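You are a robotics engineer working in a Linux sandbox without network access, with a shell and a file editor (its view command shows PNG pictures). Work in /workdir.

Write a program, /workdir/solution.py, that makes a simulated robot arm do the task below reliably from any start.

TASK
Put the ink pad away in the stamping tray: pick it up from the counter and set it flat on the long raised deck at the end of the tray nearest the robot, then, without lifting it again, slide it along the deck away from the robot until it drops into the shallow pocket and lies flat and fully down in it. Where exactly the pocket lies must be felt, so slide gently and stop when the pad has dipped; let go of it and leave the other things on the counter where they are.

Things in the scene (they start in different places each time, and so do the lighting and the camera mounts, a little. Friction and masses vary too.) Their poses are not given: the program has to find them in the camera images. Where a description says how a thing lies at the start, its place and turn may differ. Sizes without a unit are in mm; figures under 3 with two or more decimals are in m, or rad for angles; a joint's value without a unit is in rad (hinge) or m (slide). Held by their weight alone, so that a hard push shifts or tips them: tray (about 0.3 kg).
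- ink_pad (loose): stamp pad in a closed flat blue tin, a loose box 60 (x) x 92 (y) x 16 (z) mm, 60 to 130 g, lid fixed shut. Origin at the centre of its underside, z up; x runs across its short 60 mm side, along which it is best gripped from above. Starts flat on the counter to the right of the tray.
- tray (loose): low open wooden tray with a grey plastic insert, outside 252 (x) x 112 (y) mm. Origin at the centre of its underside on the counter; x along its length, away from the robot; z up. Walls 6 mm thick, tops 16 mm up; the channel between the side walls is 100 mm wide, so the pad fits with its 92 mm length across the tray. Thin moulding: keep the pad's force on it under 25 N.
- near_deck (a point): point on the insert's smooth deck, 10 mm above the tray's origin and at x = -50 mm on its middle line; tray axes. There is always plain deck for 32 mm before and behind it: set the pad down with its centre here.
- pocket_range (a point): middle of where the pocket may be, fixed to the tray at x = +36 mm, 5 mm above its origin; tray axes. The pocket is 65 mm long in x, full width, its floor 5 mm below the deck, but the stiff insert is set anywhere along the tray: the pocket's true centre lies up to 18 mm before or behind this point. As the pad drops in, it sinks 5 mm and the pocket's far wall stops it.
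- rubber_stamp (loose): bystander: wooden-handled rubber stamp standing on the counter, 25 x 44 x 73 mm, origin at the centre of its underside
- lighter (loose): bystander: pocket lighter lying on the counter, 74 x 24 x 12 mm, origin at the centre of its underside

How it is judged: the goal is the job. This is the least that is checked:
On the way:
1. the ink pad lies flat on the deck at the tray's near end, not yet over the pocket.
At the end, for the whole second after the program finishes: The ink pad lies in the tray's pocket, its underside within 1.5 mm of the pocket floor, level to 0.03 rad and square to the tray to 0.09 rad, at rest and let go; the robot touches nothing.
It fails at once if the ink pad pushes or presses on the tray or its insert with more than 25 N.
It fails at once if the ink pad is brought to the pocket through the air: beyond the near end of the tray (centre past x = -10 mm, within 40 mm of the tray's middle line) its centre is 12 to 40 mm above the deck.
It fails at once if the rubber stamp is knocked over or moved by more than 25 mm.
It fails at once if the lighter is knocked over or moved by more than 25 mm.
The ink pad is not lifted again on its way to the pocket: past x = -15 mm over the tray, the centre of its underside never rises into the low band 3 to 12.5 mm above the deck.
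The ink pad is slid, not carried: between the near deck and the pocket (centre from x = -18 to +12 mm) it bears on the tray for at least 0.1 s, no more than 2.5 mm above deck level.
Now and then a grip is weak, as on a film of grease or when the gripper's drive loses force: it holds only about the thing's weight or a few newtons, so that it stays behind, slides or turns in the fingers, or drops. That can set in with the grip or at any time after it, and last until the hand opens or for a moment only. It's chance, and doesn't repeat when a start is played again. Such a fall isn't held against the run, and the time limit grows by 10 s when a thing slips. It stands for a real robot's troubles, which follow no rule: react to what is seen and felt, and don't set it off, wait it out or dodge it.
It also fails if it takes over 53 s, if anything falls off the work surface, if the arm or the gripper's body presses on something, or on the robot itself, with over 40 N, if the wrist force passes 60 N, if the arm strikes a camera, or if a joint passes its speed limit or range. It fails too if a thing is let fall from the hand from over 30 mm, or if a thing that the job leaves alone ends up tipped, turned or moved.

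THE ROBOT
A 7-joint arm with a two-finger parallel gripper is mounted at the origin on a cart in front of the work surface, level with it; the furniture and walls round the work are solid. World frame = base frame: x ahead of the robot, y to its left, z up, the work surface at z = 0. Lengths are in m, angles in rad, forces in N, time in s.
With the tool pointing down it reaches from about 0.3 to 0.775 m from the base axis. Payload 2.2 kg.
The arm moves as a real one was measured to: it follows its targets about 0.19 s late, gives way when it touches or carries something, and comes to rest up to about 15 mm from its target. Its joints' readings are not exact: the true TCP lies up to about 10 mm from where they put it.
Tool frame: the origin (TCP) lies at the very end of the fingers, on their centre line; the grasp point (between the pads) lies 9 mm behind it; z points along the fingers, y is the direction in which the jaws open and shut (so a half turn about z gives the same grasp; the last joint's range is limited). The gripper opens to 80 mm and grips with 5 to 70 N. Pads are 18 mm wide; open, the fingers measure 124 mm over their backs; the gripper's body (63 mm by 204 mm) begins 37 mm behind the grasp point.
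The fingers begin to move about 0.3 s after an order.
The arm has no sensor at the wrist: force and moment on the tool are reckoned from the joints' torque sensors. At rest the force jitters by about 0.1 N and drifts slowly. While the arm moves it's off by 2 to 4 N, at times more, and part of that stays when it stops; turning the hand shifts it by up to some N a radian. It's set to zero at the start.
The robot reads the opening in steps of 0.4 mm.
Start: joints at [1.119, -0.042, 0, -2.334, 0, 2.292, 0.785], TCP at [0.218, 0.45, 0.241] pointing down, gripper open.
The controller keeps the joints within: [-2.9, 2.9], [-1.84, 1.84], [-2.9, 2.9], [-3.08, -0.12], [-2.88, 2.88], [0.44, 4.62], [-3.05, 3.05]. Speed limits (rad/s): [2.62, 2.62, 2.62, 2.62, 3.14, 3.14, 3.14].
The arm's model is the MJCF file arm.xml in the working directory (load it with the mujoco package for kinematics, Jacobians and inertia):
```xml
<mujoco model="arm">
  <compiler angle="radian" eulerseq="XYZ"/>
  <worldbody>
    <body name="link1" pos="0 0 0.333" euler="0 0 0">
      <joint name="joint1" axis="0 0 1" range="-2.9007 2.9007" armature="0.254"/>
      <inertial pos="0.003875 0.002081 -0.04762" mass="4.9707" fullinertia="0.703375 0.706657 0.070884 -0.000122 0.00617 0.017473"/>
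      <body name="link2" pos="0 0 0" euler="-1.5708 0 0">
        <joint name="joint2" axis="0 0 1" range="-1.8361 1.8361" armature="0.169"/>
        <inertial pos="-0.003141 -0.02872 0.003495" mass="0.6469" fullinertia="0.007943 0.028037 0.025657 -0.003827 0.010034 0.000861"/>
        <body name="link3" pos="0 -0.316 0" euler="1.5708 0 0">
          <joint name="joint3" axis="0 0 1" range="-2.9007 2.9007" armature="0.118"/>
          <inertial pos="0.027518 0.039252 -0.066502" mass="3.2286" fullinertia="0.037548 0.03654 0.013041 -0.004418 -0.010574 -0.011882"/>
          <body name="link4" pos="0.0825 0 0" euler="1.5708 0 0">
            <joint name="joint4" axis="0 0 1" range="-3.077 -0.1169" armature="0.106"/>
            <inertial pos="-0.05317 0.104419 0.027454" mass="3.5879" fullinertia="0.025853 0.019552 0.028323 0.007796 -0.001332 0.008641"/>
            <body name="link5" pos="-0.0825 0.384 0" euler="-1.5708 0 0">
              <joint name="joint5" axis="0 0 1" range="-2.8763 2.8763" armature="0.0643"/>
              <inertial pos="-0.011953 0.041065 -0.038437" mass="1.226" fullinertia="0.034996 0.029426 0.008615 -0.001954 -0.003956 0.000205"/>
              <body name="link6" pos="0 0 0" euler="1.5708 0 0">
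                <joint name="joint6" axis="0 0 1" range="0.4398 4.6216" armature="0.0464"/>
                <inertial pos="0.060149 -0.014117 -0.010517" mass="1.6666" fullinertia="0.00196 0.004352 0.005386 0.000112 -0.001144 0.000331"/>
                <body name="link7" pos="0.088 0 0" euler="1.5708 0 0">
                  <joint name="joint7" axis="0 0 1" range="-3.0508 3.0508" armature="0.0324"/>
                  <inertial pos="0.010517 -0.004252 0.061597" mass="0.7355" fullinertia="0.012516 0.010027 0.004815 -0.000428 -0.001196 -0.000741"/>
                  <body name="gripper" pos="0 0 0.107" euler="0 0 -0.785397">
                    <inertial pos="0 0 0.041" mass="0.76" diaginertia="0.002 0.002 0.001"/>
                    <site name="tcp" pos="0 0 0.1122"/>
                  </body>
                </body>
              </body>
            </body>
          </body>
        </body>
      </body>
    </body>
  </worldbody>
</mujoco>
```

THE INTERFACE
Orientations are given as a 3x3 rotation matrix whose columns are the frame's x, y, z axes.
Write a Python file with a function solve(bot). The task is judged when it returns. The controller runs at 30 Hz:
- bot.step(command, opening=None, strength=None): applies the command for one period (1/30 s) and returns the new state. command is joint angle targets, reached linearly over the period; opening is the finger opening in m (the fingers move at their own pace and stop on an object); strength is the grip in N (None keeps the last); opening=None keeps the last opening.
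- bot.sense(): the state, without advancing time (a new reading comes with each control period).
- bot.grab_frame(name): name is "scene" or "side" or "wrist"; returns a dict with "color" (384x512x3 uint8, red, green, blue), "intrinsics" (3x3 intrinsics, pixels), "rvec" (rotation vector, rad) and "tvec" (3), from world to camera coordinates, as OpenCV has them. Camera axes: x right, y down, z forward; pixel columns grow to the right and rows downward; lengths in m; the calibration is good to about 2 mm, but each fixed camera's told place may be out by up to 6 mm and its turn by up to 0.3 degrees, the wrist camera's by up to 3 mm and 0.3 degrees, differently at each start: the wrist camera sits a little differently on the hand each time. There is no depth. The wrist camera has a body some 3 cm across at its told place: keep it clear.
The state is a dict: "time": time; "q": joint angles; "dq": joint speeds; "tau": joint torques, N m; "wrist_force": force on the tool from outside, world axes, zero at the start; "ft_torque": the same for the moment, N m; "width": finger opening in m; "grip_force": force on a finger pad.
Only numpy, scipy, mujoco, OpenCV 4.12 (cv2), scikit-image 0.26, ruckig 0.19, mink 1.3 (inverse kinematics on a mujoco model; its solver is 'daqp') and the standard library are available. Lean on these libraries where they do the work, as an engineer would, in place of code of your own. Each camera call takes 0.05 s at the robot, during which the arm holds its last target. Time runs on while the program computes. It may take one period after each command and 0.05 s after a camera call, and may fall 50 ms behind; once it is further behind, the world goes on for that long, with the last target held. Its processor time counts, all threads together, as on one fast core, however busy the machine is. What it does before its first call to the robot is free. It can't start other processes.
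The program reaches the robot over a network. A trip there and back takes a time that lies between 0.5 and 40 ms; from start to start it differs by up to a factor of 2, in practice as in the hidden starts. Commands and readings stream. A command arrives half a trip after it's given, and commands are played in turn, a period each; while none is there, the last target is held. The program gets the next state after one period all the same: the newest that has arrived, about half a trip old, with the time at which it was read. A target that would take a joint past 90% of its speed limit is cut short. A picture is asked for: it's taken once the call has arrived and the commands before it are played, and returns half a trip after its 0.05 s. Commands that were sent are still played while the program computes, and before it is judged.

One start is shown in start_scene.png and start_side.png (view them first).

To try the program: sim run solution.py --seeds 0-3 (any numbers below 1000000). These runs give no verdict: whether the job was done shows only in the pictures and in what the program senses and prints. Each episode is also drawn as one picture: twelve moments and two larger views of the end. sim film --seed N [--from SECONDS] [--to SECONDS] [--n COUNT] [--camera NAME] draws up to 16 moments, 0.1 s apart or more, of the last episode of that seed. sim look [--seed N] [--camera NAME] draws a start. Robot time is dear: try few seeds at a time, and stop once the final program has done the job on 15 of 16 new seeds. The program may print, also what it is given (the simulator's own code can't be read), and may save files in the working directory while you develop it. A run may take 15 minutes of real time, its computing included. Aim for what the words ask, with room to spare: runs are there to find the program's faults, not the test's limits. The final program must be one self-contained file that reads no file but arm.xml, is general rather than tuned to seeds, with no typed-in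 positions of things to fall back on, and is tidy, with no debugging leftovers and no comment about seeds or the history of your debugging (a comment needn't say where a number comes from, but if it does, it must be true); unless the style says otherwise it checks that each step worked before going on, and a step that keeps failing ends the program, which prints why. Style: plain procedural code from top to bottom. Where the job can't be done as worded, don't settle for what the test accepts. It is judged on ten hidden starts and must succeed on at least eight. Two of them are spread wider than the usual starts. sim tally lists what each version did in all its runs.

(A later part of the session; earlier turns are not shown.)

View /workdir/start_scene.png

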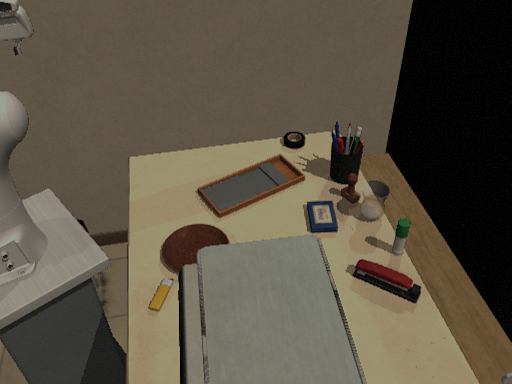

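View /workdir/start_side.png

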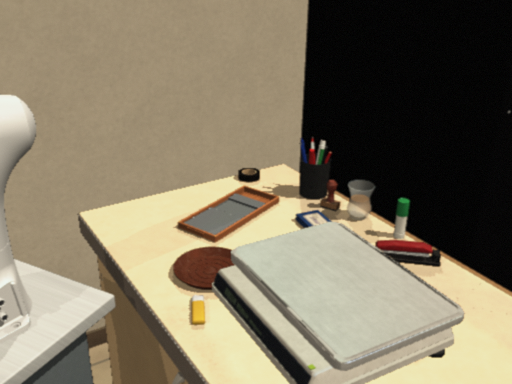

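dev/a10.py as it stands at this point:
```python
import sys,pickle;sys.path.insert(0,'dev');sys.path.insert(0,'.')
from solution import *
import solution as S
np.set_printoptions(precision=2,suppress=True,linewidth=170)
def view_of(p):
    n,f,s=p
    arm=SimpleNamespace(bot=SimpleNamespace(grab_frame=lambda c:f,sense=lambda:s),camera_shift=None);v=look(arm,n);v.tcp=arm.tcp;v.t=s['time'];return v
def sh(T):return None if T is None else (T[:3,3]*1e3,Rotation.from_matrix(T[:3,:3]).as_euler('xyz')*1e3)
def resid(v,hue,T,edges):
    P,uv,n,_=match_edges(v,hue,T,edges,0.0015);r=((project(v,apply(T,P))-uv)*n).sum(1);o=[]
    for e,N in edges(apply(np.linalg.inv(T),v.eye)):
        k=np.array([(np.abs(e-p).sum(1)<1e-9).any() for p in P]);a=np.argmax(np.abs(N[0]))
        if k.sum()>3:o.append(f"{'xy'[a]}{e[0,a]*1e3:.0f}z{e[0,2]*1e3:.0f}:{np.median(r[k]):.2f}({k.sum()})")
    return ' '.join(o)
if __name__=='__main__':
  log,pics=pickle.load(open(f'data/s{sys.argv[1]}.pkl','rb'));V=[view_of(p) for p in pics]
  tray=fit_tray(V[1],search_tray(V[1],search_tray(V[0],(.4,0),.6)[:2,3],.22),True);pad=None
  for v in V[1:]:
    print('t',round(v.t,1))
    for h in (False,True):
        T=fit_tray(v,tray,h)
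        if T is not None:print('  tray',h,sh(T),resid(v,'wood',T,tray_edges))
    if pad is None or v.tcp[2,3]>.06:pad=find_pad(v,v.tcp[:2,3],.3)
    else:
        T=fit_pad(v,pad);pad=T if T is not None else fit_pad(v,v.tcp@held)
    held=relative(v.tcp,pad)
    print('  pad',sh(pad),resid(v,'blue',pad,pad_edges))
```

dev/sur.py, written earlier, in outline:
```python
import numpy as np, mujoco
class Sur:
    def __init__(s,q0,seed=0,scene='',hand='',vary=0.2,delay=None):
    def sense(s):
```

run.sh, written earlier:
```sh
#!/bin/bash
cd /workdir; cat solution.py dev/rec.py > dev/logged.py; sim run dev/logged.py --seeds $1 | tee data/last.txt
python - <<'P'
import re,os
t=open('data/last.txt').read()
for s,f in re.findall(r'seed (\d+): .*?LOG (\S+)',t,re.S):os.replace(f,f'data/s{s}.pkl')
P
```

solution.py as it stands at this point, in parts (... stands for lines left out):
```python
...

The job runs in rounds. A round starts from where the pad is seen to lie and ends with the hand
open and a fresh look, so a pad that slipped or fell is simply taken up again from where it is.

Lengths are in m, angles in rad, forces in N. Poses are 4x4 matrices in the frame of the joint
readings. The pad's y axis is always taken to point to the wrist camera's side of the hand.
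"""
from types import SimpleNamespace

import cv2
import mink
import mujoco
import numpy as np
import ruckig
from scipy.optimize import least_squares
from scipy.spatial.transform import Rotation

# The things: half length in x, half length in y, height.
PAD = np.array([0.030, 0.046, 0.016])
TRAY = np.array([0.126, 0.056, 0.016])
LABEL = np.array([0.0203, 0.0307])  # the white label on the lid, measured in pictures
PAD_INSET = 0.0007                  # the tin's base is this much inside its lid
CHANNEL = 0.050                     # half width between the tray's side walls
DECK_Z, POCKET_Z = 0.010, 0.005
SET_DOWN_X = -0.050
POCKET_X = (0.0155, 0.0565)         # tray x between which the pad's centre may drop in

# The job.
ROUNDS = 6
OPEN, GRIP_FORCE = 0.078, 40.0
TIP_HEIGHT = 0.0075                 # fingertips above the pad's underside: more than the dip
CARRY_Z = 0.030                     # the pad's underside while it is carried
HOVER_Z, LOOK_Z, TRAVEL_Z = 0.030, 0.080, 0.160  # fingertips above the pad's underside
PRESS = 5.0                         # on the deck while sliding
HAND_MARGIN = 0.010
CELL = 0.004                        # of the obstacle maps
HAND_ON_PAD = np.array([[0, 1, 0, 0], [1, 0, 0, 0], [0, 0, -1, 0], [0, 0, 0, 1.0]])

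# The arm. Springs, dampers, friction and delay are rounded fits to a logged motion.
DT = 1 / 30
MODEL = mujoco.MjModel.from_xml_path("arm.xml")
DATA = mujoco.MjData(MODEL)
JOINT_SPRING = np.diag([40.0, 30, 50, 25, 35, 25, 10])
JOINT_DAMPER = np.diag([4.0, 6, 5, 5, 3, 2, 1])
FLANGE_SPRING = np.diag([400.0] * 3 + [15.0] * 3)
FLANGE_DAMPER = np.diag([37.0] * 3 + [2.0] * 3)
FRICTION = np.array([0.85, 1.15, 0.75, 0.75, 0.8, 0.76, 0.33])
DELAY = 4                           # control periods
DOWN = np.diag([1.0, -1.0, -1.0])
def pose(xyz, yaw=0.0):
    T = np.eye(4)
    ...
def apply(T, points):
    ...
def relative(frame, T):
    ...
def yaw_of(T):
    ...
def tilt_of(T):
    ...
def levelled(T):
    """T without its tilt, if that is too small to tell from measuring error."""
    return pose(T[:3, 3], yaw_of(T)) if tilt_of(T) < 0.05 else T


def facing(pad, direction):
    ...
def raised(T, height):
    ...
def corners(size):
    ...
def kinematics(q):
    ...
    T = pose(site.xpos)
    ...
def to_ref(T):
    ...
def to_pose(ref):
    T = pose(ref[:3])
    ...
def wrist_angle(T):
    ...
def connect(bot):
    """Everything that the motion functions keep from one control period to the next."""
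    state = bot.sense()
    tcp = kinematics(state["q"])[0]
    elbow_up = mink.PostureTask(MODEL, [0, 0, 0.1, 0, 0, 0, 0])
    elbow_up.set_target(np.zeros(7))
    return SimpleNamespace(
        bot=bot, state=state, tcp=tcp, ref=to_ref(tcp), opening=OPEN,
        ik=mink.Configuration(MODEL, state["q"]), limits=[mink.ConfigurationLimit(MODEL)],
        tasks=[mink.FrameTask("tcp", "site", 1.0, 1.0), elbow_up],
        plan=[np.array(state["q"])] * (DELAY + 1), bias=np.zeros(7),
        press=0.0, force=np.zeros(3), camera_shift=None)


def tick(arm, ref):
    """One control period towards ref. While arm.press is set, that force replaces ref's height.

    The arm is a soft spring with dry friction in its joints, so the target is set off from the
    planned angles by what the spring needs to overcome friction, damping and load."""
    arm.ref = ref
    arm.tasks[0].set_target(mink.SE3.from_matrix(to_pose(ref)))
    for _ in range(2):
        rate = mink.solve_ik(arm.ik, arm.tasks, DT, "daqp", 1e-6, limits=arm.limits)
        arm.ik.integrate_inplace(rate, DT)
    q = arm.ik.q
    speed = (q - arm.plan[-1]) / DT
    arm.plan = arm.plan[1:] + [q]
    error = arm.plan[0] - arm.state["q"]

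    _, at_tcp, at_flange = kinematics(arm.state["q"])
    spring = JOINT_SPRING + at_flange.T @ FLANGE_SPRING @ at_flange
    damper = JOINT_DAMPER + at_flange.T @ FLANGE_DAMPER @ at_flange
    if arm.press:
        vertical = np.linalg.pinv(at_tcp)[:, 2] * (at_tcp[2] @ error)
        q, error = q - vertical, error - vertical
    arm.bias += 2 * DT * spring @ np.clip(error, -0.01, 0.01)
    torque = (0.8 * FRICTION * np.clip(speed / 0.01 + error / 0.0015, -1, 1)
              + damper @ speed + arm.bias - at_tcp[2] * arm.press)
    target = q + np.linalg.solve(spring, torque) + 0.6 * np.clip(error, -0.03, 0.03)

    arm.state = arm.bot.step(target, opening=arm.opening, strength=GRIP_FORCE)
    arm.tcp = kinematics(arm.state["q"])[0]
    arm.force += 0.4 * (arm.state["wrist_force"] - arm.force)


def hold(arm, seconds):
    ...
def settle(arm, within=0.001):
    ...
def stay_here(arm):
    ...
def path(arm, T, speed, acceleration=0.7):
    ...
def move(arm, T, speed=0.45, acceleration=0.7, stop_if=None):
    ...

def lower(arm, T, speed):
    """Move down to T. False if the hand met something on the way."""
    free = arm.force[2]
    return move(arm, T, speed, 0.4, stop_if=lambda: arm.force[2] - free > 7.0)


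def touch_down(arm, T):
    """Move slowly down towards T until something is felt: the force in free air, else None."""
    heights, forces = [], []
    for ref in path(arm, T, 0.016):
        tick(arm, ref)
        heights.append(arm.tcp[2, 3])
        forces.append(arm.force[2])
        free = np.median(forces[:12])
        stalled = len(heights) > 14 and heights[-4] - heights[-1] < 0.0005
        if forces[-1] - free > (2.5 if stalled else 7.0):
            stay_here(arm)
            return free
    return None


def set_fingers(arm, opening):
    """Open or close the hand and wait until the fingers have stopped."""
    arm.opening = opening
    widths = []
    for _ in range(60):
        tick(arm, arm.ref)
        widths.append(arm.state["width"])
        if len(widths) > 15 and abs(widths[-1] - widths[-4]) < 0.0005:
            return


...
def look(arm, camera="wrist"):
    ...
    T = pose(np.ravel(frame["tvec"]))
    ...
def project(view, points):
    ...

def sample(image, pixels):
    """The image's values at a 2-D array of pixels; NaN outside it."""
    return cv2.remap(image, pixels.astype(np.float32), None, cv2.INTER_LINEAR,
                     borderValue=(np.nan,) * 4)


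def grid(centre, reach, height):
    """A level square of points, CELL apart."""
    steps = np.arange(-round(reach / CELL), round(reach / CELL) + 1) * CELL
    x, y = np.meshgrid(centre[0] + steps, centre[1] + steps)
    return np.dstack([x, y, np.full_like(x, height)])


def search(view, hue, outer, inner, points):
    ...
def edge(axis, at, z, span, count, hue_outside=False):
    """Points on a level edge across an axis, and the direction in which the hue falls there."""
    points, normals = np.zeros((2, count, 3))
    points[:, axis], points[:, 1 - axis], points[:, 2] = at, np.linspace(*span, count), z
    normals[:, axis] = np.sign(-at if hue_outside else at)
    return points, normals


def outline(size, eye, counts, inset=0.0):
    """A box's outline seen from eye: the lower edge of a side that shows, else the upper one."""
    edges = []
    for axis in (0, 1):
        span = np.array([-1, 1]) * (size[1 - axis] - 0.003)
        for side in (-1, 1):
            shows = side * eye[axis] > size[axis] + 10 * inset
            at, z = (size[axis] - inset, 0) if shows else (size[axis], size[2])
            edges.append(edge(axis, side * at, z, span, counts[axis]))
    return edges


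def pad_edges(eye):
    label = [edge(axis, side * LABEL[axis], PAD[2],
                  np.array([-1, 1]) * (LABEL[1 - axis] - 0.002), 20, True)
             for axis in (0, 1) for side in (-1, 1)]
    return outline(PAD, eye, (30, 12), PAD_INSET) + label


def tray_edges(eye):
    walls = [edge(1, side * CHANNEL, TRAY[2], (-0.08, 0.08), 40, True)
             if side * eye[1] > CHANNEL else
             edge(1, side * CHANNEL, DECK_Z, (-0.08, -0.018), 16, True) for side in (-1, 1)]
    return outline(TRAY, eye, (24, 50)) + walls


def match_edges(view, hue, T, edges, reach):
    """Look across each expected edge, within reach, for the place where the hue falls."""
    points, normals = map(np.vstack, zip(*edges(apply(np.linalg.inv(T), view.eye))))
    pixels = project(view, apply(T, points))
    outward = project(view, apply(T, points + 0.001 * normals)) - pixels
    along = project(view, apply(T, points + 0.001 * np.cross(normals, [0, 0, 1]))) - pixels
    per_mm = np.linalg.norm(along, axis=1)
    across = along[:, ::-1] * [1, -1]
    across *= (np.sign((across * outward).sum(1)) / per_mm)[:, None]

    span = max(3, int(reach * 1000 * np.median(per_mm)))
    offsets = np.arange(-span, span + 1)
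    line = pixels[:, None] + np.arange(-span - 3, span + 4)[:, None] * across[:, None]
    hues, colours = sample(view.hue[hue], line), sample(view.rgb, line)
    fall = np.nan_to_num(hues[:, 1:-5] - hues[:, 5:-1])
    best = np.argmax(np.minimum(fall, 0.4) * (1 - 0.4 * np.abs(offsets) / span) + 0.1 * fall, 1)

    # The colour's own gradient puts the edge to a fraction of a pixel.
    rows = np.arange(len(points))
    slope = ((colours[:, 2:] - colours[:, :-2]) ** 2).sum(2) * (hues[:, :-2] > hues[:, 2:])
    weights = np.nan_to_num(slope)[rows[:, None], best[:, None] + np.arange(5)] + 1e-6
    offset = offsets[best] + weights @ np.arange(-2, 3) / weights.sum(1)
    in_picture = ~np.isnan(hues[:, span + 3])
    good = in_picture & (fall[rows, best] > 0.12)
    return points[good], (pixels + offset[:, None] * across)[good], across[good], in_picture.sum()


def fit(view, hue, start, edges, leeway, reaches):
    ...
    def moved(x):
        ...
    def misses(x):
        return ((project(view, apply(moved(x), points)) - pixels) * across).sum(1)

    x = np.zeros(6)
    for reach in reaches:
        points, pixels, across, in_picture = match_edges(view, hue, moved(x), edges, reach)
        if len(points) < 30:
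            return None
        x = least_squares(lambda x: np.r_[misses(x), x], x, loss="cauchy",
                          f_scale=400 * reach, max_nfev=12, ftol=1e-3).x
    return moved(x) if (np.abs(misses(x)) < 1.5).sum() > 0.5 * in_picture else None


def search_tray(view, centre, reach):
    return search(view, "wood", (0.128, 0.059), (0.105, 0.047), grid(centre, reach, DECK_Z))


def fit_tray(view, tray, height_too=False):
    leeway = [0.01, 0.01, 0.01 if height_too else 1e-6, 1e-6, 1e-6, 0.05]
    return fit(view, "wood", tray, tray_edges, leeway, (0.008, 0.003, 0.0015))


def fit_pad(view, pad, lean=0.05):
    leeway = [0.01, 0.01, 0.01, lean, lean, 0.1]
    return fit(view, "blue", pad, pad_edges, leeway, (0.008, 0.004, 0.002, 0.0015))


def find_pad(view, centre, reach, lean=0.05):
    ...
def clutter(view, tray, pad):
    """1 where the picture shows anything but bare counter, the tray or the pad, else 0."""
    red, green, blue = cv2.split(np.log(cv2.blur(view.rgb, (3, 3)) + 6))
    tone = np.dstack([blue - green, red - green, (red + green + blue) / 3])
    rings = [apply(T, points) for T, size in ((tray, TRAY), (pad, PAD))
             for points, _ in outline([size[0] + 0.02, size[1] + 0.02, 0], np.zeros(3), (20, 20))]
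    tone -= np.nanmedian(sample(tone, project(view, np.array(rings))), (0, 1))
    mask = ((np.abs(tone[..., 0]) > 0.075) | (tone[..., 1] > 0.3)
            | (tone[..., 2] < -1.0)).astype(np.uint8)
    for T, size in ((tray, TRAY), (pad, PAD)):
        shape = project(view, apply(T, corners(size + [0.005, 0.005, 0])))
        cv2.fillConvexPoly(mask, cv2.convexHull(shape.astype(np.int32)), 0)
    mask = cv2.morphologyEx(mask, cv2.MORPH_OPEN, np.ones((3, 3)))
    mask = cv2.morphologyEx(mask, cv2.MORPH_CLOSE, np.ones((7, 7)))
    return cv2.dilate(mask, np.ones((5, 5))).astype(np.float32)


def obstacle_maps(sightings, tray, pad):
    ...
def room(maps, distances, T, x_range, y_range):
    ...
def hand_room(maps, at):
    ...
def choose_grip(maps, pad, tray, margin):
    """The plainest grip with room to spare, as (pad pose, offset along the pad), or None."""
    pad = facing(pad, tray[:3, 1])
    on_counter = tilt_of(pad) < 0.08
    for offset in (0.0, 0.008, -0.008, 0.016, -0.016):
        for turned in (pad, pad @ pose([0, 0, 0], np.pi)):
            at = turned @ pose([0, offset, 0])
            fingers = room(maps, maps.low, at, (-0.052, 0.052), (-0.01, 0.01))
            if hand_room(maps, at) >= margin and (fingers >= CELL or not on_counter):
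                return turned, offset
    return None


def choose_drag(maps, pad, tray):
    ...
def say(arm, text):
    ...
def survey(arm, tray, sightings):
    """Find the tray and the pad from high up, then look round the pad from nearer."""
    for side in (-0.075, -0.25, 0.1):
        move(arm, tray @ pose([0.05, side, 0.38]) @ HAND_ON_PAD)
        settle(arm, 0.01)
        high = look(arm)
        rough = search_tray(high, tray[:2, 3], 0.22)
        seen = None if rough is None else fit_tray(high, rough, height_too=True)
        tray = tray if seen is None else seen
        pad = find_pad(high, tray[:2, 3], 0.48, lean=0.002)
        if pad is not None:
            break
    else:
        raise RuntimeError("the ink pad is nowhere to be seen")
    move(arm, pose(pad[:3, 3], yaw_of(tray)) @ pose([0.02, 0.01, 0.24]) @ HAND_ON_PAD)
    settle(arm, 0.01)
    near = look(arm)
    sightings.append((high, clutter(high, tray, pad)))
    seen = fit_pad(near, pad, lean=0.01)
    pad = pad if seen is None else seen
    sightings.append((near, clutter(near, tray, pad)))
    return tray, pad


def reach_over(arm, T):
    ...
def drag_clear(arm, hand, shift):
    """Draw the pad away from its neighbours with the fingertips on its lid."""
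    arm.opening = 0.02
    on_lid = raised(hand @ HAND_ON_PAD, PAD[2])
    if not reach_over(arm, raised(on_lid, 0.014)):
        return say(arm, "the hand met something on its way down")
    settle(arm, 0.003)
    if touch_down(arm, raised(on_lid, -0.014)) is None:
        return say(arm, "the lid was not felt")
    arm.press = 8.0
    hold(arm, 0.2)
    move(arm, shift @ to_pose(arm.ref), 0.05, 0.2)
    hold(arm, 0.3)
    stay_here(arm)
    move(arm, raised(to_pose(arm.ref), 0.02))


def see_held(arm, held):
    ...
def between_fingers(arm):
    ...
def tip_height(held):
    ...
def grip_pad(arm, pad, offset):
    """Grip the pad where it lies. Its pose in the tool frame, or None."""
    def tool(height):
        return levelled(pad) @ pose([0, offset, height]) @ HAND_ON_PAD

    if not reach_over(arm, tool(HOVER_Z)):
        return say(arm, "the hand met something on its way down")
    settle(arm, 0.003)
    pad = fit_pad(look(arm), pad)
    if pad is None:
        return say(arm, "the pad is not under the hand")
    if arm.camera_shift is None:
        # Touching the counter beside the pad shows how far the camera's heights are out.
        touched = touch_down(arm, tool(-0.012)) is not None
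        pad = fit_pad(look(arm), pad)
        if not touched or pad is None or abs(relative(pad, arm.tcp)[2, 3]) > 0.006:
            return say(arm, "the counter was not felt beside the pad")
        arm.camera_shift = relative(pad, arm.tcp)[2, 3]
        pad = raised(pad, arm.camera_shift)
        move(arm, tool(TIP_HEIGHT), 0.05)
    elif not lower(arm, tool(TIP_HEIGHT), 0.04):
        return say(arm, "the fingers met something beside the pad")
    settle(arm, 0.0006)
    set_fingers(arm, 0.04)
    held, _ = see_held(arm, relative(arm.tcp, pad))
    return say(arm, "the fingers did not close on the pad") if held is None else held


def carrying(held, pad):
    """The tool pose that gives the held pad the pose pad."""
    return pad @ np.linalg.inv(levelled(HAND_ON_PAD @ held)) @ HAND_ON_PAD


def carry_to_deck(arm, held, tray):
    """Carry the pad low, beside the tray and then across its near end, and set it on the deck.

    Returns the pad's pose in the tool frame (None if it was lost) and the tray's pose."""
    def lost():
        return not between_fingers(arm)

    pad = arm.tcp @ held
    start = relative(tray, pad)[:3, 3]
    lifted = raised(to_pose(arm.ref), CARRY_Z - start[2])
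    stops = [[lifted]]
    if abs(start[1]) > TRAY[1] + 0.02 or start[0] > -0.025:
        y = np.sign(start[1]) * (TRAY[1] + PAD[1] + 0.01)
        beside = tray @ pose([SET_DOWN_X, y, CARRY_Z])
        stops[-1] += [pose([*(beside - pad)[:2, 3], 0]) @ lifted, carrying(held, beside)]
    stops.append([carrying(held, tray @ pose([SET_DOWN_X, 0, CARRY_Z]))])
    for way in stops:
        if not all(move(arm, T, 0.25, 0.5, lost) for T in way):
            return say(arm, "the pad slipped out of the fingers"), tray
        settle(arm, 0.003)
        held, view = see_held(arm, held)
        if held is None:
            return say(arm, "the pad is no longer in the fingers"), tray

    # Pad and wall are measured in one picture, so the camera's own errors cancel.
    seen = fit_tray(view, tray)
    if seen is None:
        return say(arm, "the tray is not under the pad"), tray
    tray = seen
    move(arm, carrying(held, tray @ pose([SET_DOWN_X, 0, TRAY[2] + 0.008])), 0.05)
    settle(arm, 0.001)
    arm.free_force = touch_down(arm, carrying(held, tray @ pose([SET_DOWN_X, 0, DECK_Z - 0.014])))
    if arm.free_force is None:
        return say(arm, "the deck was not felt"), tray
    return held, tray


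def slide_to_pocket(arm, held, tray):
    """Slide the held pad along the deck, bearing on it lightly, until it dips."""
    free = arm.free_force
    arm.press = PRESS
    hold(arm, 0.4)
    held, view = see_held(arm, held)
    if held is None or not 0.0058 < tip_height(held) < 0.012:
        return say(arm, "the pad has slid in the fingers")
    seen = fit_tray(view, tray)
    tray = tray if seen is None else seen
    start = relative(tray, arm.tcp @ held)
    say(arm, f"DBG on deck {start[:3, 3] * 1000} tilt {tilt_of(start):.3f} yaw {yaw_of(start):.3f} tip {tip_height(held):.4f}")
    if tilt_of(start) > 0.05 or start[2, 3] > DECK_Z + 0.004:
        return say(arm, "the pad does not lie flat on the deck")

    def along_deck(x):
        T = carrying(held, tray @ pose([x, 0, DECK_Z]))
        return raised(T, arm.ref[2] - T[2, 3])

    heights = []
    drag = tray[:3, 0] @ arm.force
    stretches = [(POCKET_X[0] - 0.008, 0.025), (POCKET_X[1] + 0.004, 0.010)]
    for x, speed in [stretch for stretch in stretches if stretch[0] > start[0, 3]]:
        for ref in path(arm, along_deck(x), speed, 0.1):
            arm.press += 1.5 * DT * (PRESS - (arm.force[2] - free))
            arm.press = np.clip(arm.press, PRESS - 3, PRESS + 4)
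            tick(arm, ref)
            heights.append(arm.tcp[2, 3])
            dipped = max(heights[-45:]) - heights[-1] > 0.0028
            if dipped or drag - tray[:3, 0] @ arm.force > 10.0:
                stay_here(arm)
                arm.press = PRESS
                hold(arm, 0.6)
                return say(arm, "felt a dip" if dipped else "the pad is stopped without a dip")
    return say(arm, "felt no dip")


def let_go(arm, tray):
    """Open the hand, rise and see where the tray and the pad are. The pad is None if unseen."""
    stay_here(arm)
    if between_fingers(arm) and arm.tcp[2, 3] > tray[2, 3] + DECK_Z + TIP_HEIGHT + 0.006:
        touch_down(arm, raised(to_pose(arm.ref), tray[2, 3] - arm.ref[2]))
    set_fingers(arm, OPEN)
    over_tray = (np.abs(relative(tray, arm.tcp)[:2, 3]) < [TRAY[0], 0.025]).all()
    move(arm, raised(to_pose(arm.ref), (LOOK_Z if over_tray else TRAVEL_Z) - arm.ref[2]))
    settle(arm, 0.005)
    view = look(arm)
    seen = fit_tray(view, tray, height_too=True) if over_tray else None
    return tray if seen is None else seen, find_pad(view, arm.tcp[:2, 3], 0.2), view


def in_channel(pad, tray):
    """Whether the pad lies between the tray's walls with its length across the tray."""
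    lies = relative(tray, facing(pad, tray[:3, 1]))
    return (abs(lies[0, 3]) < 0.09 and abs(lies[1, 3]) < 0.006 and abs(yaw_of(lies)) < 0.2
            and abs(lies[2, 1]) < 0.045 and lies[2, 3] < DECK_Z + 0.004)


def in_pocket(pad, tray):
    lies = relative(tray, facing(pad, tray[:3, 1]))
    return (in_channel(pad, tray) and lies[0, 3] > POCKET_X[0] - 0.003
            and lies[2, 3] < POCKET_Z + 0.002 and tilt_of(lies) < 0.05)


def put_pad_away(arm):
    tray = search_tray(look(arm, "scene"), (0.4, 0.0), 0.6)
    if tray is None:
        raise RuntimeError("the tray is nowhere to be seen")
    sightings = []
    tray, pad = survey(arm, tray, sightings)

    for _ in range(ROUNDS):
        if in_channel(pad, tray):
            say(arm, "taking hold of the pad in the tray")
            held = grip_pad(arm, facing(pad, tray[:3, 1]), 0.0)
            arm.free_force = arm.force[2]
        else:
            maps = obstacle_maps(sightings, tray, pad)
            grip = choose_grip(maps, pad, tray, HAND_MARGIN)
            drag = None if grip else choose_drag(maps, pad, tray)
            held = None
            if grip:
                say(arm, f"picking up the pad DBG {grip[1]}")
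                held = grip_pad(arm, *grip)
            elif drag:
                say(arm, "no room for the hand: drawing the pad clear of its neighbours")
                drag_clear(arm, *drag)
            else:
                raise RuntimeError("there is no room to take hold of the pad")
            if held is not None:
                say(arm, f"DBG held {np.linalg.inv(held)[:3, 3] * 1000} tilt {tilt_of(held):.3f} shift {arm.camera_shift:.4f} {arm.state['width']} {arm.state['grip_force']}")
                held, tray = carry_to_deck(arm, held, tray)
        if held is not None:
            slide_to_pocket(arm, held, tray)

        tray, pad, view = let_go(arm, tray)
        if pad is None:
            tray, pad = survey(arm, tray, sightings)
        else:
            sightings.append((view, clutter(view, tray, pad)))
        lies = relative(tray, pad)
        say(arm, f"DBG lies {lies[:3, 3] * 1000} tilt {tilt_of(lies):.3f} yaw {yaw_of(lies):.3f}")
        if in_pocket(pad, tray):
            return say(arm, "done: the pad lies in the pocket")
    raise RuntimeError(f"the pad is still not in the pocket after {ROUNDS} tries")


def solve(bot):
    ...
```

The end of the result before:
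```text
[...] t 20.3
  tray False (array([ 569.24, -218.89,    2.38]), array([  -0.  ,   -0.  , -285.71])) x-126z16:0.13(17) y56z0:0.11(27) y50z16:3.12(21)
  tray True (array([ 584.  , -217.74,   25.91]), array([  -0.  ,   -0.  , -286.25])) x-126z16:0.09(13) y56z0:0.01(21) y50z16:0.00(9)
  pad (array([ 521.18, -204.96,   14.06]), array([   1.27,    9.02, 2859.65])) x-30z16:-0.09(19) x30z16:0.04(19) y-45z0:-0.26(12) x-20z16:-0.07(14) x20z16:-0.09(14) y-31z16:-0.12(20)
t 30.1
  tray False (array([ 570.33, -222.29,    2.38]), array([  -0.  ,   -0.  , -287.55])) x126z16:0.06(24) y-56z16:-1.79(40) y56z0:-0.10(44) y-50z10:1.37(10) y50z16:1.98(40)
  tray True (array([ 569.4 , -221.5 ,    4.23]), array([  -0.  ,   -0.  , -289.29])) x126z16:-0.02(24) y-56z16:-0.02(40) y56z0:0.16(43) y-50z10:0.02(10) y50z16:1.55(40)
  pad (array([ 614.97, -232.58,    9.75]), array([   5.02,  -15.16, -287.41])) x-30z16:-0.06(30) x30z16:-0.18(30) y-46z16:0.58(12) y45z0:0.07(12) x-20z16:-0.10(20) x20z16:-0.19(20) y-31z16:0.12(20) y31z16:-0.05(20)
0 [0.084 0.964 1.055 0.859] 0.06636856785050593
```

```bash
cd /workdir; python - <<'E'
s=open('solution.py').read()
a=s.index('def outline(');b=s.index('def match_edges')
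s=s[:a]+'''def pad_edges(eye):
    """The lid's label and the pad's outline, which is the base's edge where a side shows."""
    edges = []
    for axis, count in ((0, 30), (1, 12)):
        for side in (-1, 1):
            shows = side * eye[axis] > PAD[axis] + eye[2] * PAD_INSET / PAD[2]
            at, z = (PAD[axis] - PAD_INSET, 0) if shows else (PAD[axis], PAD[2])
            span = np.array([-1, 1])
            edges.append(edge(axis, side * at, z, span * (PAD[1 - axis] - 0.003), count))
            edges.append(edge(axis, side * LABEL[axis], PAD[2],
                              span * (LABEL[1 - axis] - 0.002), 20, hue_outside=True))
    return edges


def tray_edges(eye):
    """The tray's outline and the line between its side walls and the insert."""
    edges = []
    for axis, count in ((0, 24), (1, 50)):
        for side in (-1, 1):
            # The walls' tops are half round: the line of sight grazes them.
            middle, top = TRAY[axis] - RIM, TRAY[2] - RIM
            slant = np.arctan2(middle - side * eye[axis], eye[2] - top)
            out, up = RIM * np.cos(slant), RIM * abs(np.sin(slant))
            at, z = (middle + out, top + up) if slant > 0 else (TRAY[axis], 0)
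            span = np.array([-1, 1]) * (TRAY[1 - axis] - 0.006)
            edges.append(edge(axis, side * at, z, span, count))
            if axis == 1 and slant > 0:
                edges.append(edge(1, side * CHANNEL, DECK_Z, (-0.08, -0.018), 16, True))
            elif axis == 1:
                edges.append(edge(1, side * (middle - out), top + up, (-0.08, 0.08), 40, True))
    return edges


'''+s[b:]
s=s.replace("DECK_Z, POCKET_Z =","RIM = 0.003                         # radius of the walls' tops\nDECK_Z, POCKET_Z =")
s=s.replace('''    rings = [apply(T, points) for T, size in ((tray, TRAY), (pad, PAD))
             for points, _ in outline([size[0] + 0.02, size[1] + 0.02, 0], np.zeros(3), (20, 20))]
''','''    rings = [apply(T, edge(1, side * (size[1] + 0.02), 0, (-size[0], size[0]), 20)[0])
             for T, size in ((tray, TRAY), (pad, PAD)) for side in (-1, 1)]
''')
s=s.replace('''    speed = (q - arm.plan[-1]) / DT
''','''    speed = (q - arm.plan[-1]) / DT
    acceleration = (q - 2 * arm.plan[-1] + arm.plan[-2]) / DT ** 2
''').replace('''    if arm.press:
        vertical''','''    inertial = np.zeros(7)
    mujoco.mj_crb(MODEL, DATA)
    mujoco.mj_mulM(MODEL, DATA, inertial, acceleration)
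    if arm.press:
        vertical''').replace("+ damper @ speed + arm.bias","+ KA * inertial + KV * damper @ speed + arm.bias").replace("DOWN = np","KA=KV=1\nDOWN = np")
open('solution.py','w').write(s)
E
python dev/a10.py 0 | grep -v pad
cat > dev/c3.py <<'E'
import sys;sys.path.insert(0,'dev');sys.path.insert(0,'.')
import solution as S;from solution import *;from sur import Sur
from multiprocessing import Pool
class B(Sur):
    def sense(s):return dict(super().sense(),width=.078)
def run(par,seed):
    S.KA,S.KV,S.DELAY=par
    b=B(np.array([1.119,-0.042,0,-2.334,0,2.292,0.785]),seed,delay=[.07,.085,.085,.1][seed]);arm=connect(b);o=[];t=[]
    for p,y,v,a in [((.55,-.25,.38),0,.45,.7),((.5,-.3,.24),0,.45,.7),((.5,-.32,.16),1,.45,.7),((.5,-.32,.03),1,.15,.4),((.5,-.32,.008),1,.04,.4),((.5,-.32,.038),1,.25,.5),((.45,-.25,.038),1,.25,.5),((.46,-.14,.038),0,.25,.5),((.46,-.135,.032),0,.05,.7),((.46,-.135,.1),0,.45,.7)]:
        p0=arm.tcp[:3,3].copy();move(arm,pose(p,y)@HAND_ON_PAD,v,a);n=len(b.log);settle(arm,.001);t.append((len(b.log)-n)/30)
        u=(p-p0)/np.linalg.norm(p-p0);o.append(max((kinematics(s['q'])[0][:3,3]-p)@u for c,s in b.log[n-8:])*1e3)
    return np.r_[o,np.mean(t),max(np.abs(s['dq']).max() for c,s in b.log)]
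def ev(par):return par,np.mean([run(par,s) for s in range(4)],0).round(2)
np.set_printoptions(linewidth=200,suppress=True)
for r in Pool(4).imap(ev,[(ka,kv,D) for ka in (0,.7,1) for kv,D in ((1,4),(1,3),(.8,4),(.6,5))]):print(*r)
E
OMP_NUM_THREADS=1 python dev/c3.py
```

```text
t 3.0
  tray False (array([ 565.18, -226.83,    4.96]), array([   0. ,   -0. , -296.6])) x-126z14:-0.16(24) x126z14:-0.29(24) y-56z14:0.00(50) y-50z10:-0.43(16) y56z13:-0.01(50) y50z10:-0.30(16)
  tray True (array([ 565.18, -226.83,    4.97]), array([  -0.  ,   -0.  , -296.59])) x-126z14:-0.16(24) x126z14:-0.29(24) y-56z14:0.00(50) y-50z10:-0.44(16) y56z13:-0.01(50) y50z10:-0.30(16)
t 4.5
  tray False (array([ 564.47, -222.47,    4.96]), array([  -0.  ,   -0.  , -292.33])) x-126z14:1.03(10) x126z14:0.28(10) y-56z0:-0.07(50) y-50z13:0.01(40)
  tray True (array([ 564.9 , -222.58,    3.77]), array([  -0.  ,   -0.  , -291.72])) x-126z14:0.07(10) x126z14:0.04(10) y-56z0:-0.26(50) y-50z13:-0.12(40)
t 8.2
t 10.5
t 12.6
t 16.2
  tray False (array([ 568.08, -218.55,    4.96]), array([   0.  ,   -0.  , -285.86])) x-126z14:-0.05(7) y-56z13:-0.13(27) y-50z10:-1.28(16)
  tray True (array([ 573.41, -218.58,   15.31]), array([   0.  ,   -0.  , -285.91])) x-126z14:0.10(6) y-56z13:-0.03(25) y-50z10:-0.16(16)
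t 17.7
  tray False (array([ 569.21, -218.52,    4.96]), array([  -0.  ,   -0.  , -285.08])) x-126z14:0.47(22) y-50z10:0.58(5) y56z0:0.25(29) y50z13:0.55(23)
  tray True (array([ 567.44, -218.55,    1.5 ]), array([  -0.  ,   -0.  , -286.19])) x-126z14:0.22(23) y-50z10:-0.99(4) y56z0:0.16(30) y50z13:0.17(24)
t 20.3
  tray True (array([ 586.87, -217.07,   32.53]), array([  -0.  ,   -0.  , -286.81])) x-126z14:0.03(12) y56z0:0.01(19) y50z14:-0.01(8)
t 30.1
  tray False (array([ 570.26, -221.71,    4.96]), array([  -0.  ,   -0.  , -289.74])) x126z15:0.06(24) y-55z15:-1.44(40) y-50z10:-0.77(10) y56z0:-0.02(44) y50z14:0.57(40)
  tray True (array([ 569.45, -221.1 ,    6.43]), array([  -0.  ,   -0.  , -290.39])) x126z15:-0.01(24) y-55z15:-0.05(40) y-50z10:-1.75(11) y56z0:0.14(44) y50z14:0.46(40)
(0, 1, 4) [0.33 4.54 1.25 3.19 2.64 6.52 3.33 0.63 2.95 9.05 0.67 1.89]
(0, 1, 3) [ 3.87  8.52  3.55  5.9   3.71  7.87  5.88  3.35  3.79 10.63  0.69  1.94]
(0, 0.8, 4) [1.69 5.29 2.23 4.22 2.82 6.22 3.76 1.65 2.74 8.44 0.64 1.89]
(0, 0.6, 5) [0.33 2.58 0.95 2.76 1.89 4.86 2.17 0.16 1.91 6.42 0.59 1.84]
(0.7, 1, 4) [-0.45 -0.33 -0.52  0.37  0.61  1.98 -0.06 -0.76  0.51  2.69  0.42  1.84]
(0.7, 1, 3) [2.85 3.27 1.24 3.21 1.99 4.02 2.54 1.46 1.63 5.44 0.44 1.9 ]
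(0.7, 0.8, 4) [1.13 1.19 0.49 1.62 1.03 1.97 0.95 0.37 0.51 2.9  0.36 1.84]
(0.7, 0.6, 5) [ 0.28  0.15  0.06  0.79  0.27  1.03  0.61 -0.4  -0.03  1.67  0.43  1.8 ]
(1, 1, 4) [-0.44 -0.65 -0.68 -0.48 -0.16  0.08 -0.58 -0.33 -0.    0.05  0.29  1.82]
(1, 1, 3) [2.47 1.32 0.44 1.97 1.23 2.18 1.14 0.76 0.99 2.91 0.38 1.88]
(1, 0.8, 4) [ 1.01  0.05  0.23  0.6   0.18 -0.04  0.35  0.13 -0.06  0.53  0.32  1.82]
(1, 0.6, 5) [ 0.47  1.01  0.65  1.02 -0.11  1.16  1.08  0.19  0.26  2.12  0.5   1.79]
```

```bash
cd /workdir; python -c "
import pickle,cv2,numpy as np
log,pics=pickle.load(open('data/s0.pkl','rb'))
ims=[f['color'][...,::-1] for n,f,s in pics if n=='wrist']
z=lambda a,k=6:cv2.resize(np.clip(a*1.5,0,255).astype(np.uint8),None,fx=k,fy=k,interpolation=cv2.INTER_NEAREST)
cv2.imwrite('m.png',np.vstack([z(ims[7][135:225,40:320]),z(ims[8][120:170,232:512]),z(ims[8][300:360,232:512]),z(ims[5][85:140,70:350])]))
"
```

View /workdir/m.png

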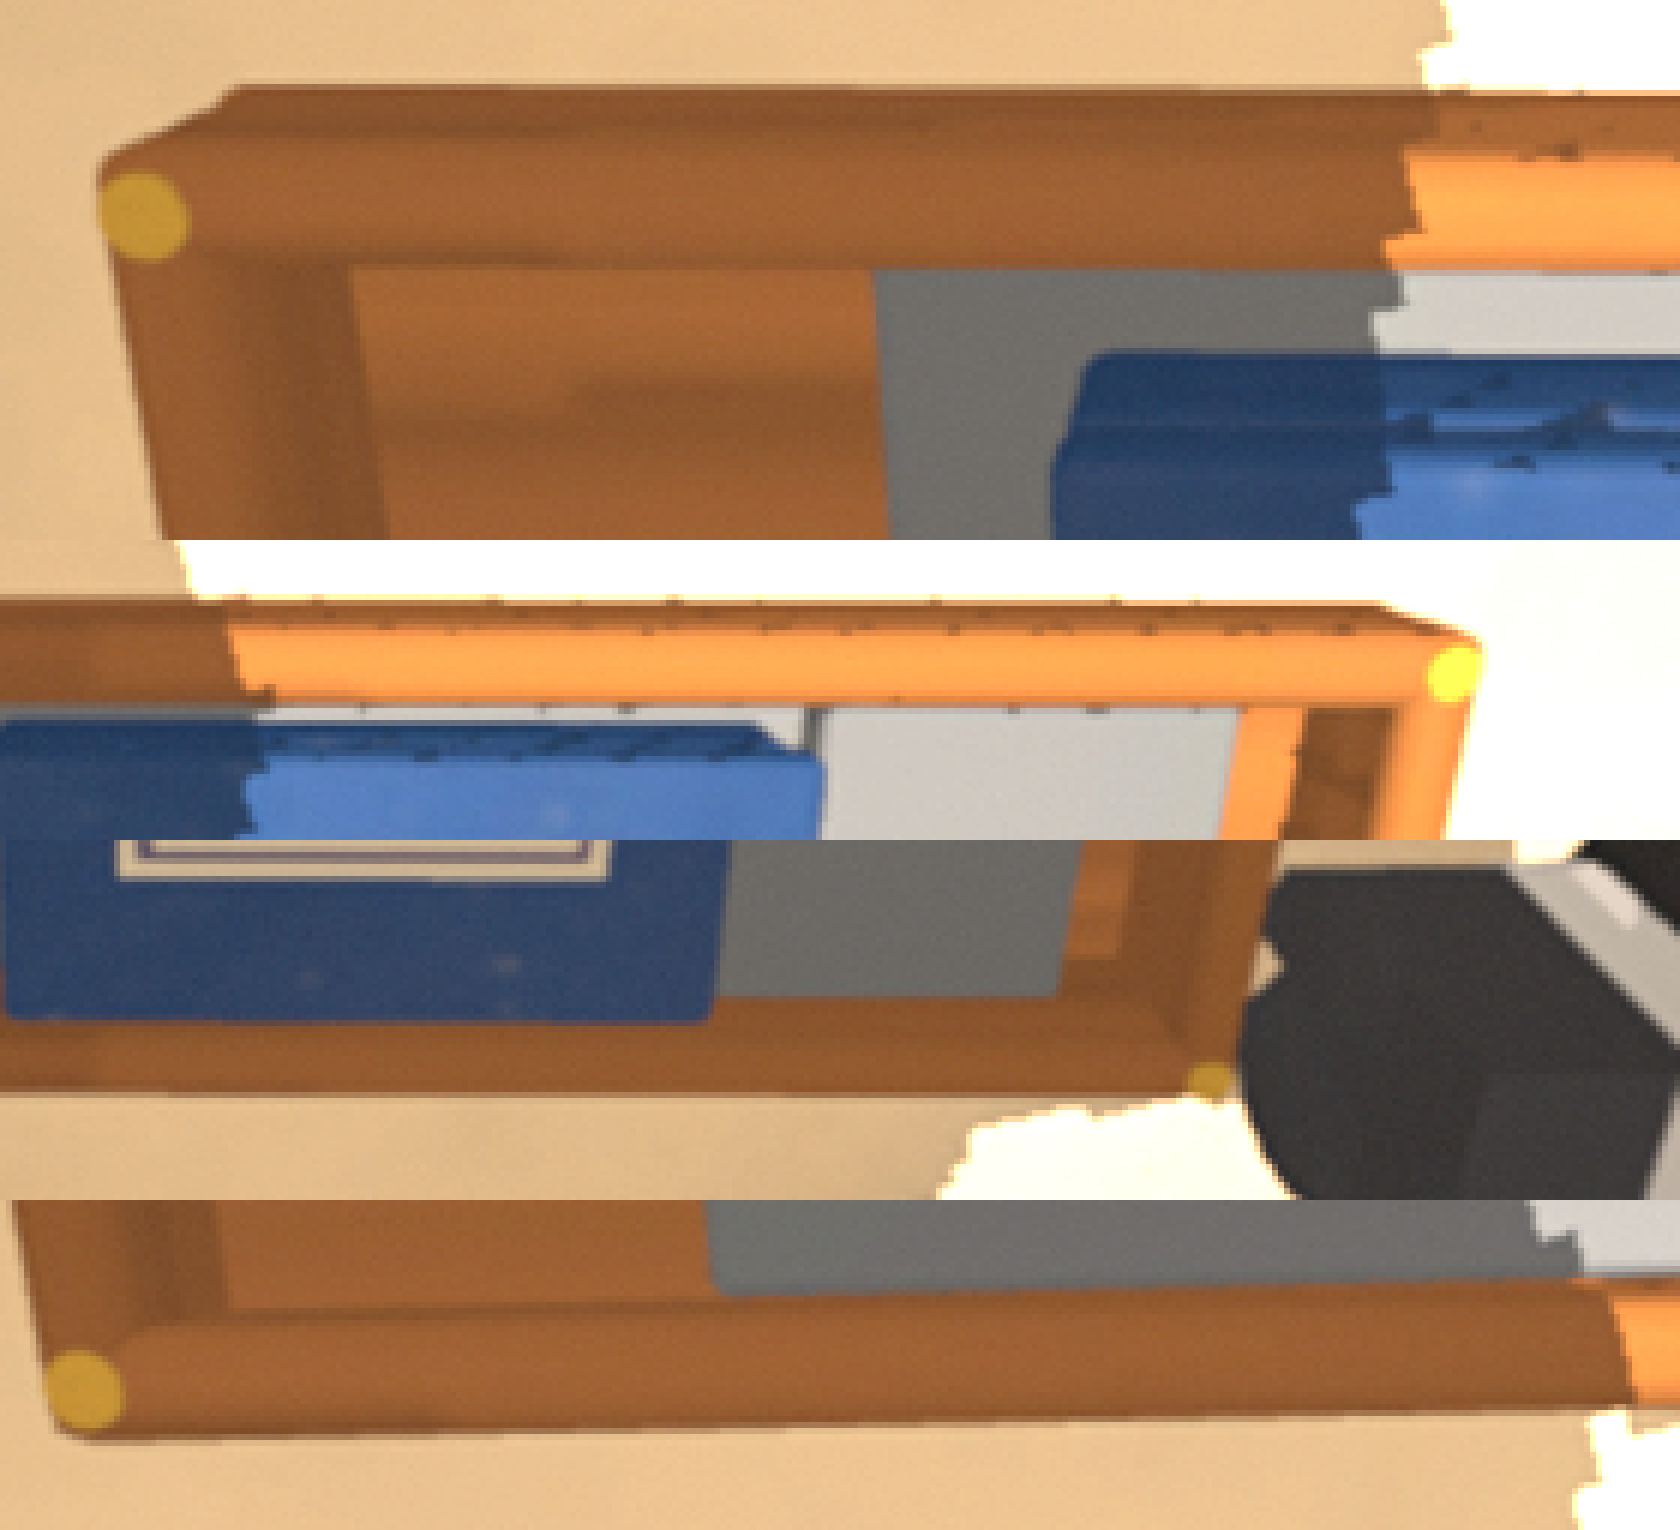

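```bash
cd /workdir; python - <<'E'
s=open('solution.py').read()
def rep(a,b):
    global s
    assert s.count(a)==1,(s.count(a),a);s=s.replace(a,b)
def between(a,b,new):
    global s
    i=s.index(a);j=s.index(b,i);s=s[:i]+new+s[j:]
rep("KA * inertial + KV * damper @ speed","inertial + 0.9 * damper @ speed");rep("KA=KV=1\n","")
rep("friction, damping and load","inertia, damping, friction and load")
rep("press=0.0, force=np.zeros(3), camera_shift=None)","press=0.0, force=np.zeros(3), unloaded=0.0, camera_shift=None)")
between("def touch_down","def set_fingers",'''def touch_down(arm, T):
    """Move slowly down towards T. True if something was felt, and the tool stopped on it."""
    heights, forces = [], []
    for ref in path(arm, T, 0.016):
        tick(arm, ref)
        heights.append(arm.tcp[2, 3])
        forces.append(arm.force[2])
        arm.unloaded = np.median(forces[:12])
        stalled = len(heights) > 14 and heights[-4] - heights[-1] < 0.0005
        if forces[-1] - arm.unloaded > (2.5 if stalled else 7.0):
            stay_here(arm)
            return True
    return False


''')
rep("if touch_down(arm, raised(on_lid, -0.014)) is None:","if not touch_down(arm, raised(on_lid, -0.014)):")
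rep("touch_down(arm, tool(-0.012)) is not None","touch_down(arm, tool(-0.012))")
rep("return pose(T[:3, 3], yaw_of(T)) if tilt_of(T) < 0.05 else T","return pose(T[:3, 3], yaw_of(T)) if tilt_of(T) < LEVEL else T")
rep("HAND_MARGIN =","LEVEL = 0.045                       # a smaller tilt may be measuring error\nHAND_MARGIN =")
rep("def grid(centre",'''def silhouette(view, T, size, margin):
    """The mask of the pixels that a box covers."""
    outline = project(view, apply(T, corners(size + [margin, margin, 0]))).astype(np.int32)
    mask = np.zeros(view.rgb.shape[:2], np.uint8)
    return cv2.fillConvexPoly(mask, cv2.convexHull(outline), 1) > 0


def grid(centre''')
between("    for T, size in ((tray, TRAY), (pad, PAD)):\n        shape","    mask = cv2.morphologyEx(mask, cv2.MORPH_OPEN","    mask[silhouette(view, tray, TRAY, 0.005) | silhouette(view, pad, PAD, 0.005)] = 0\n")
between("def fit_tray","def fit_pad",'''def fit_tray(view, tray, pad=None, reach=0.008):
    """The tray's pose, at its known height if the pad hides a part of it."""
    if pad is not None:
        view.hue["wood"][silhouette(view, pad, PAD, 0.0)] = np.nan
    leeway = [0.01, 0.01, 0.01 if pad is None else 1e-6, 1e-6, 1e-6, 0.05]
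    return fit(view, "wood", tray, tray_edges, leeway, (reach, reach / 2, 0.003, 0.0015))


''')
rep("fit_tray(high, rough, height_too=True)","fit_tray(high, rough)")
between("    for offset in (0.0, 0.008","    return None\n\n\ndef choose_drag",'''    for offsets in ([0.0], [0.008, -0.008], [0.016, -0.016]):
        for turned, offset in product((pad, pad @ pose([0, 0, 0], np.pi)), offsets):
            at = turned @ pose([0, offset, 0])
            fingers = room(maps, maps.low, at, (-0.052, 0.052), (-0.01, 0.01))
            if hand_room(maps, at) >= margin and (fingers >= CELL or not on_counter):
                return turned, offset
''')
rep("from types import","from itertools import product\nfrom types import")
rep("    set_fingers(arm, 0.04)\n","    arm.unloaded = arm.force[2]\n    set_fingers(arm, 0.04)\n")
between("def carry_to_deck","def put_pad_away",'''def carry_to_deck(arm, held, tray):
    """Carry the pad low, beside the tray and then across its near end, and set it on the deck.

    Returns the pad's pose in the tool frame (None on a mishap) and the tray's pose."""
    pad = arm.tcp @ held
    x, y, z = relative(tray, pad)[:3, 3]
    lifted = raised(to_pose(arm.ref), CARRY_Z - z)
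    stops = ["lifted", "over"] if abs(y) < TRAY[1] and x < -0.025 else ["lifted", "beside", "over"]
    for stop in stops:
        if stop == "lifted":
            way = [lifted]
        elif stop == "beside":
            # The hand turns only once it is away from the pad's neighbours.
            goal = tray @ pose([SET_DOWN_X, np.sign(y) * (TRAY[1] + PAD[1] + 0.005), CARRY_Z])
            way = [pose([*(goal - pad)[:2, 3], 0]) @ lifted, carrying(held, goal)]
        else:
            way = [carrying(held, tray @ pose([SET_DOWN_X, 0, CARRY_Z]))]
        if not all(move(arm, T, 0.25, 0.5, lambda: not between_fingers(arm)) for T in way):
            return say(arm, "the pad slipped out of the fingers"), tray
        settle(arm, 0.003)
        held, view = see_held(arm, held)
        if held is None or tilt_of(held) > 0.2:
            return say(arm, "the pad has slipped or turned in the fingers"), tray
        if stop != "lifted":
            # Pad and wall are measured in one picture, so the camera's own errors cancel.
            seen = fit_tray(view, tray, arm.tcp @ held, reach=0.016)
            if seen is None and stop == "over":
                return say(arm, "the tray is not under the pad"), tray
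            tray = tray if seen is None else seen

    move(arm, carrying(held, tray @ pose([SET_DOWN_X, 0, TRAY[2] + 0.008])), 0.05)
    settle(arm, 0.001)
    if not touch_down(arm, carrying(held, tray @ pose([SET_DOWN_X, 0, DECK_Z - 0.014]))):
        return say(arm, "the deck was not felt"), tray
    return held, tray


def slide(arm, T, speed):
    """Slide the tool towards T, bearing lightly on the deck. True if it dipped or was stopped."""
    T = raised(T, arm.ref[2] - T[2, 3])
    ahead = (T[:3, 3] - arm.ref[:3]) / np.linalg.norm(T[:3, 3] - arm.ref[:3])
    at_rest = ahead @ arm.force
    heights = []
    for ref in path(arm, T, speed, 0.1) + [to_ref(T)] * 2 * DELAY:
        arm.press += 1.5 * DT * (PRESS - (arm.force[2] - arm.unloaded))
        arm.press = np.clip(arm.press, PRESS - 2, PRESS + 4)
        tick(arm, ref)
        heights.append(arm.tcp[2, 3])
        dipped = max(heights[-45:]) - heights[-1] > 0.0025
        if dipped or at_rest - ahead @ arm.force > 10.0:
            stay_here(arm)
            arm.press = PRESS
            hold(arm, 0.5)
            say(arm, "felt a dip" if dipped else "the pad is stopped without a dip")
            return True
    return False


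def slide_to_pocket(arm, held, tray):
    """Slide the held pad along the deck until it dips. Returns the tray's pose as last seen."""
    lies = relative(tray, arm.tcp @ held)
    overshot = lies[0, 3] > POCKET_X[1] or (lies[0, 3] > POCKET_X[0] and lies[2, 0] > LEVEL)
    if overshot:
        stretches = [(POCKET_X[0] - 0.004, FEEL_SPEED)]
    elif lies[0, 3] < -0.005:
        stretches = [(POCKET_X[0] - 0.008, 0.025), (POCKET_X[1] + 0.004, FEEL_SPEED)]
    else:
        stretches = [(POCKET_X[1] + 0.004, FEEL_SPEED)]

    arm.press = PRESS
    if tilt_of(lies) > LEVEL or abs(yaw_of(lies)) > 0.02:
        square = carrying(held, tray @ pose([lies[0, 3], 0, DECK_Z]))
        move(arm, raised(square, arm.ref[2] - square[2, 3]), 0.02, 0.1)
    hold(arm, 0.4)

    for x, speed in stretches:
        held, view = see_held(arm, held)
        if held is None or not DECK_Z - POCKET_Z + 0.0007 < tip_height(held) < PAD[2] - 0.004:
            say(arm, "the pad has slid in the fingers")
            break
        seen = fit_tray(view, tray, arm.tcp @ held)
        tray = tray if seen is None else seen
        lies = relative(tray, arm.tcp @ held)
        say(arm, f"DBG on deck {lies[:3, 3] * 1000} tilt {tilt_of(lies):.3f} yaw {yaw_of(lies):.3f} tip {tip_height(held):.4f} {seen is not None}")
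        if tilt_of(lies) > LEVEL + 0.01 or lies[2, 3] > DECK_Z + 0.0045:
            say(arm, "the pad does not lie flat on the deck")
            break
        if lies[0, 3] < POCKET_X[0] - 0.004:
            tray = raised(tray, lies[2, 3] - DECK_Z)  # felt, which is surer than seen
        if slide(arm, carrying(held, tray @ pose([x, 0, DECK_Z])), speed):
            break
    else:
        say(arm, "felt no dip")
    return tray


def let_go(arm, tray):
    """Put down what is held, open the hand and rise to where the camera sees the place."""
    stay_here(arm)
    if between_fingers(arm) and arm.tcp[2, 3] > tray[2, 3] + DECK_Z + TIP_HEIGHT + 0.008:
        touch_down(arm, raised(to_pose(arm.ref), tray[2, 3] - arm.ref[2]))
    set_fingers(arm, OPEN)
    over_tray = (np.abs(relative(tray, arm.tcp)[:2, 3]) < [TRAY[0], 0.025]).all()
    move(arm, raised(to_pose(arm.ref), (LOOK_Z if over_tray else TRAVEL_Z) - arm.ref[2]))
    settle(arm, 0.005)


def look_again(arm, tray, sightings):
    """The tray's and the pad's poses: from here if the pad is in sight, else by a new survey."""
    view = look(arm)
    pad = find_pad(view, arm.tcp[:2, 3], 0.2)
    if pad is None:
        return survey(arm, tray, sightings)
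    seen = fit_tray(view, tray, pad)
    if seen is not None and np.linalg.norm((pad - tray)[:2, 3]) < 0.12:
        tray = seen
    sightings.append((view, clutter(view, tray, pad)))
    return tray, pad


def in_channel(pad, tray):
    """Whether the pad lies between the tray's walls with its length across the tray."""
    lies = relative(tray, facing(pad, tray[:3, 1]))
    return (abs(lies[0, 3]) < 0.1 and abs(lies[1, 3]) < 0.006 and abs(yaw_of(lies)) < 0.2
            and abs(lies[2, 1]) < LEVEL and lies[2, 3] < DECK_Z + 0.0045)


def in_pocket(pad, tray):
    lies = relative(tray, pad)
    return (in_channel(pad, tray) and lies[0, 3] > POCKET_X[0] - 0.004
            and lies[2, 3] < POCKET_Z + 0.002 and tilt_of(lies) < LEVEL + 0.01)


''')
rep("LEVEL = ","FEEL_SPEED = 0.010                  # where the pocket may be\nLEVEL = ")
rep("            arm.free_force = arm.force[2]\n","")
between("            slide_to_pocket(arm, held, tray)","        lies = relative(tray, pad)\n        say",'''            tray = slide_to_pocket(arm, held, tray)

        let_go(arm, tray)
        tray, pad = look_again(arm, tray, sightings)
''')
open('solution.py','w').write(s)
E
dev/run.sh 12; dev/run.sh 21
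```

```text
seed 12: ran (37.62 s, 0.33 s of it while the program computed)
  peaks (forces smoothed over 0.04 s; joint_speed as a share of its limit): {'wrist_N': 10.22, 'joint_speed': 0.47}
  printed:
      4.3 s  no room for the hand: drawing the pad clear of its neighbours
     13.8 s  DBG lies [ 129.82757681 -111.83443532    1.21129471] tilt 0.030 yaw -0.215
     13.8 s  picking up the pad DBG 0.0
     21.1 s  DBG held [ 0.32875326 -0.09083698  7.209936  ] tilt 0.010 shift -0.0011 0.06006 40.000334680080414
     28.4 s  DBG on deck [-49.74457743  -0.07194961   8.23049116] tilt 0.010 yaw 0.001 tip 0.0071 True
     31.5 s  DBG on deck [ 7.21573331  1.91401803 10.37487616] tilt 0.009 yaw 0.001 tip 0.0071 True
     34.4 s  felt a dip
     36.2 s  DBG lies [29.41180424  1.31304556  5.04097762] tilt 0.020 yaw 0.000
     36.2 s  done: the pad lies in the pocket
    LOG data/r795990.pkl
seed 12 drawn, picture: /workdir/pics/film_10_12.png
1 run
seed 21: ran (38.03 s, 0.41 s of it while the program computed)
  peaks (forces smoothed over 0.04 s; joint_speed as a share of its limit): {'wrist_N': 11.6, 'joint_speed': 0.47}
  printed:
      4.4 s  no room for the hand: drawing the pad clear of its neighbours
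     13.4 s  DBG lies [ 102.80296866 -214.02159955   -0.38082507] tilt 0.031 yaw 0.175
     13.4 s  picking up the pad DBG 0.0
     20.8 s  DBG held [0.07383005 0.75045685 7.92201803] tilt 0.015 shift -0.0020 0.06006 39.91279924804303
     27.8 s  DBG on deck [-50.40667727  -0.12264002   9.23645892] tilt 0.017 yaw 0.001 tip 0.0078 True
     30.9 s  DBG on deck [ 7.20937282  1.66326891 10.40711883] tilt 0.018 yaw 0.003 tip 0.0079 True
     34.6 s  felt a dip
     36.6 s  DBG lies [40.50745979  1.32934505  2.89025704] tilt 0.018 yaw 0.005
     36.6 s  done: the pad lies in the pocket
    LOG data/r545848.pkl
seed 21 drawn, picture: /workdir/pics/film_11_21.png
1 run
```

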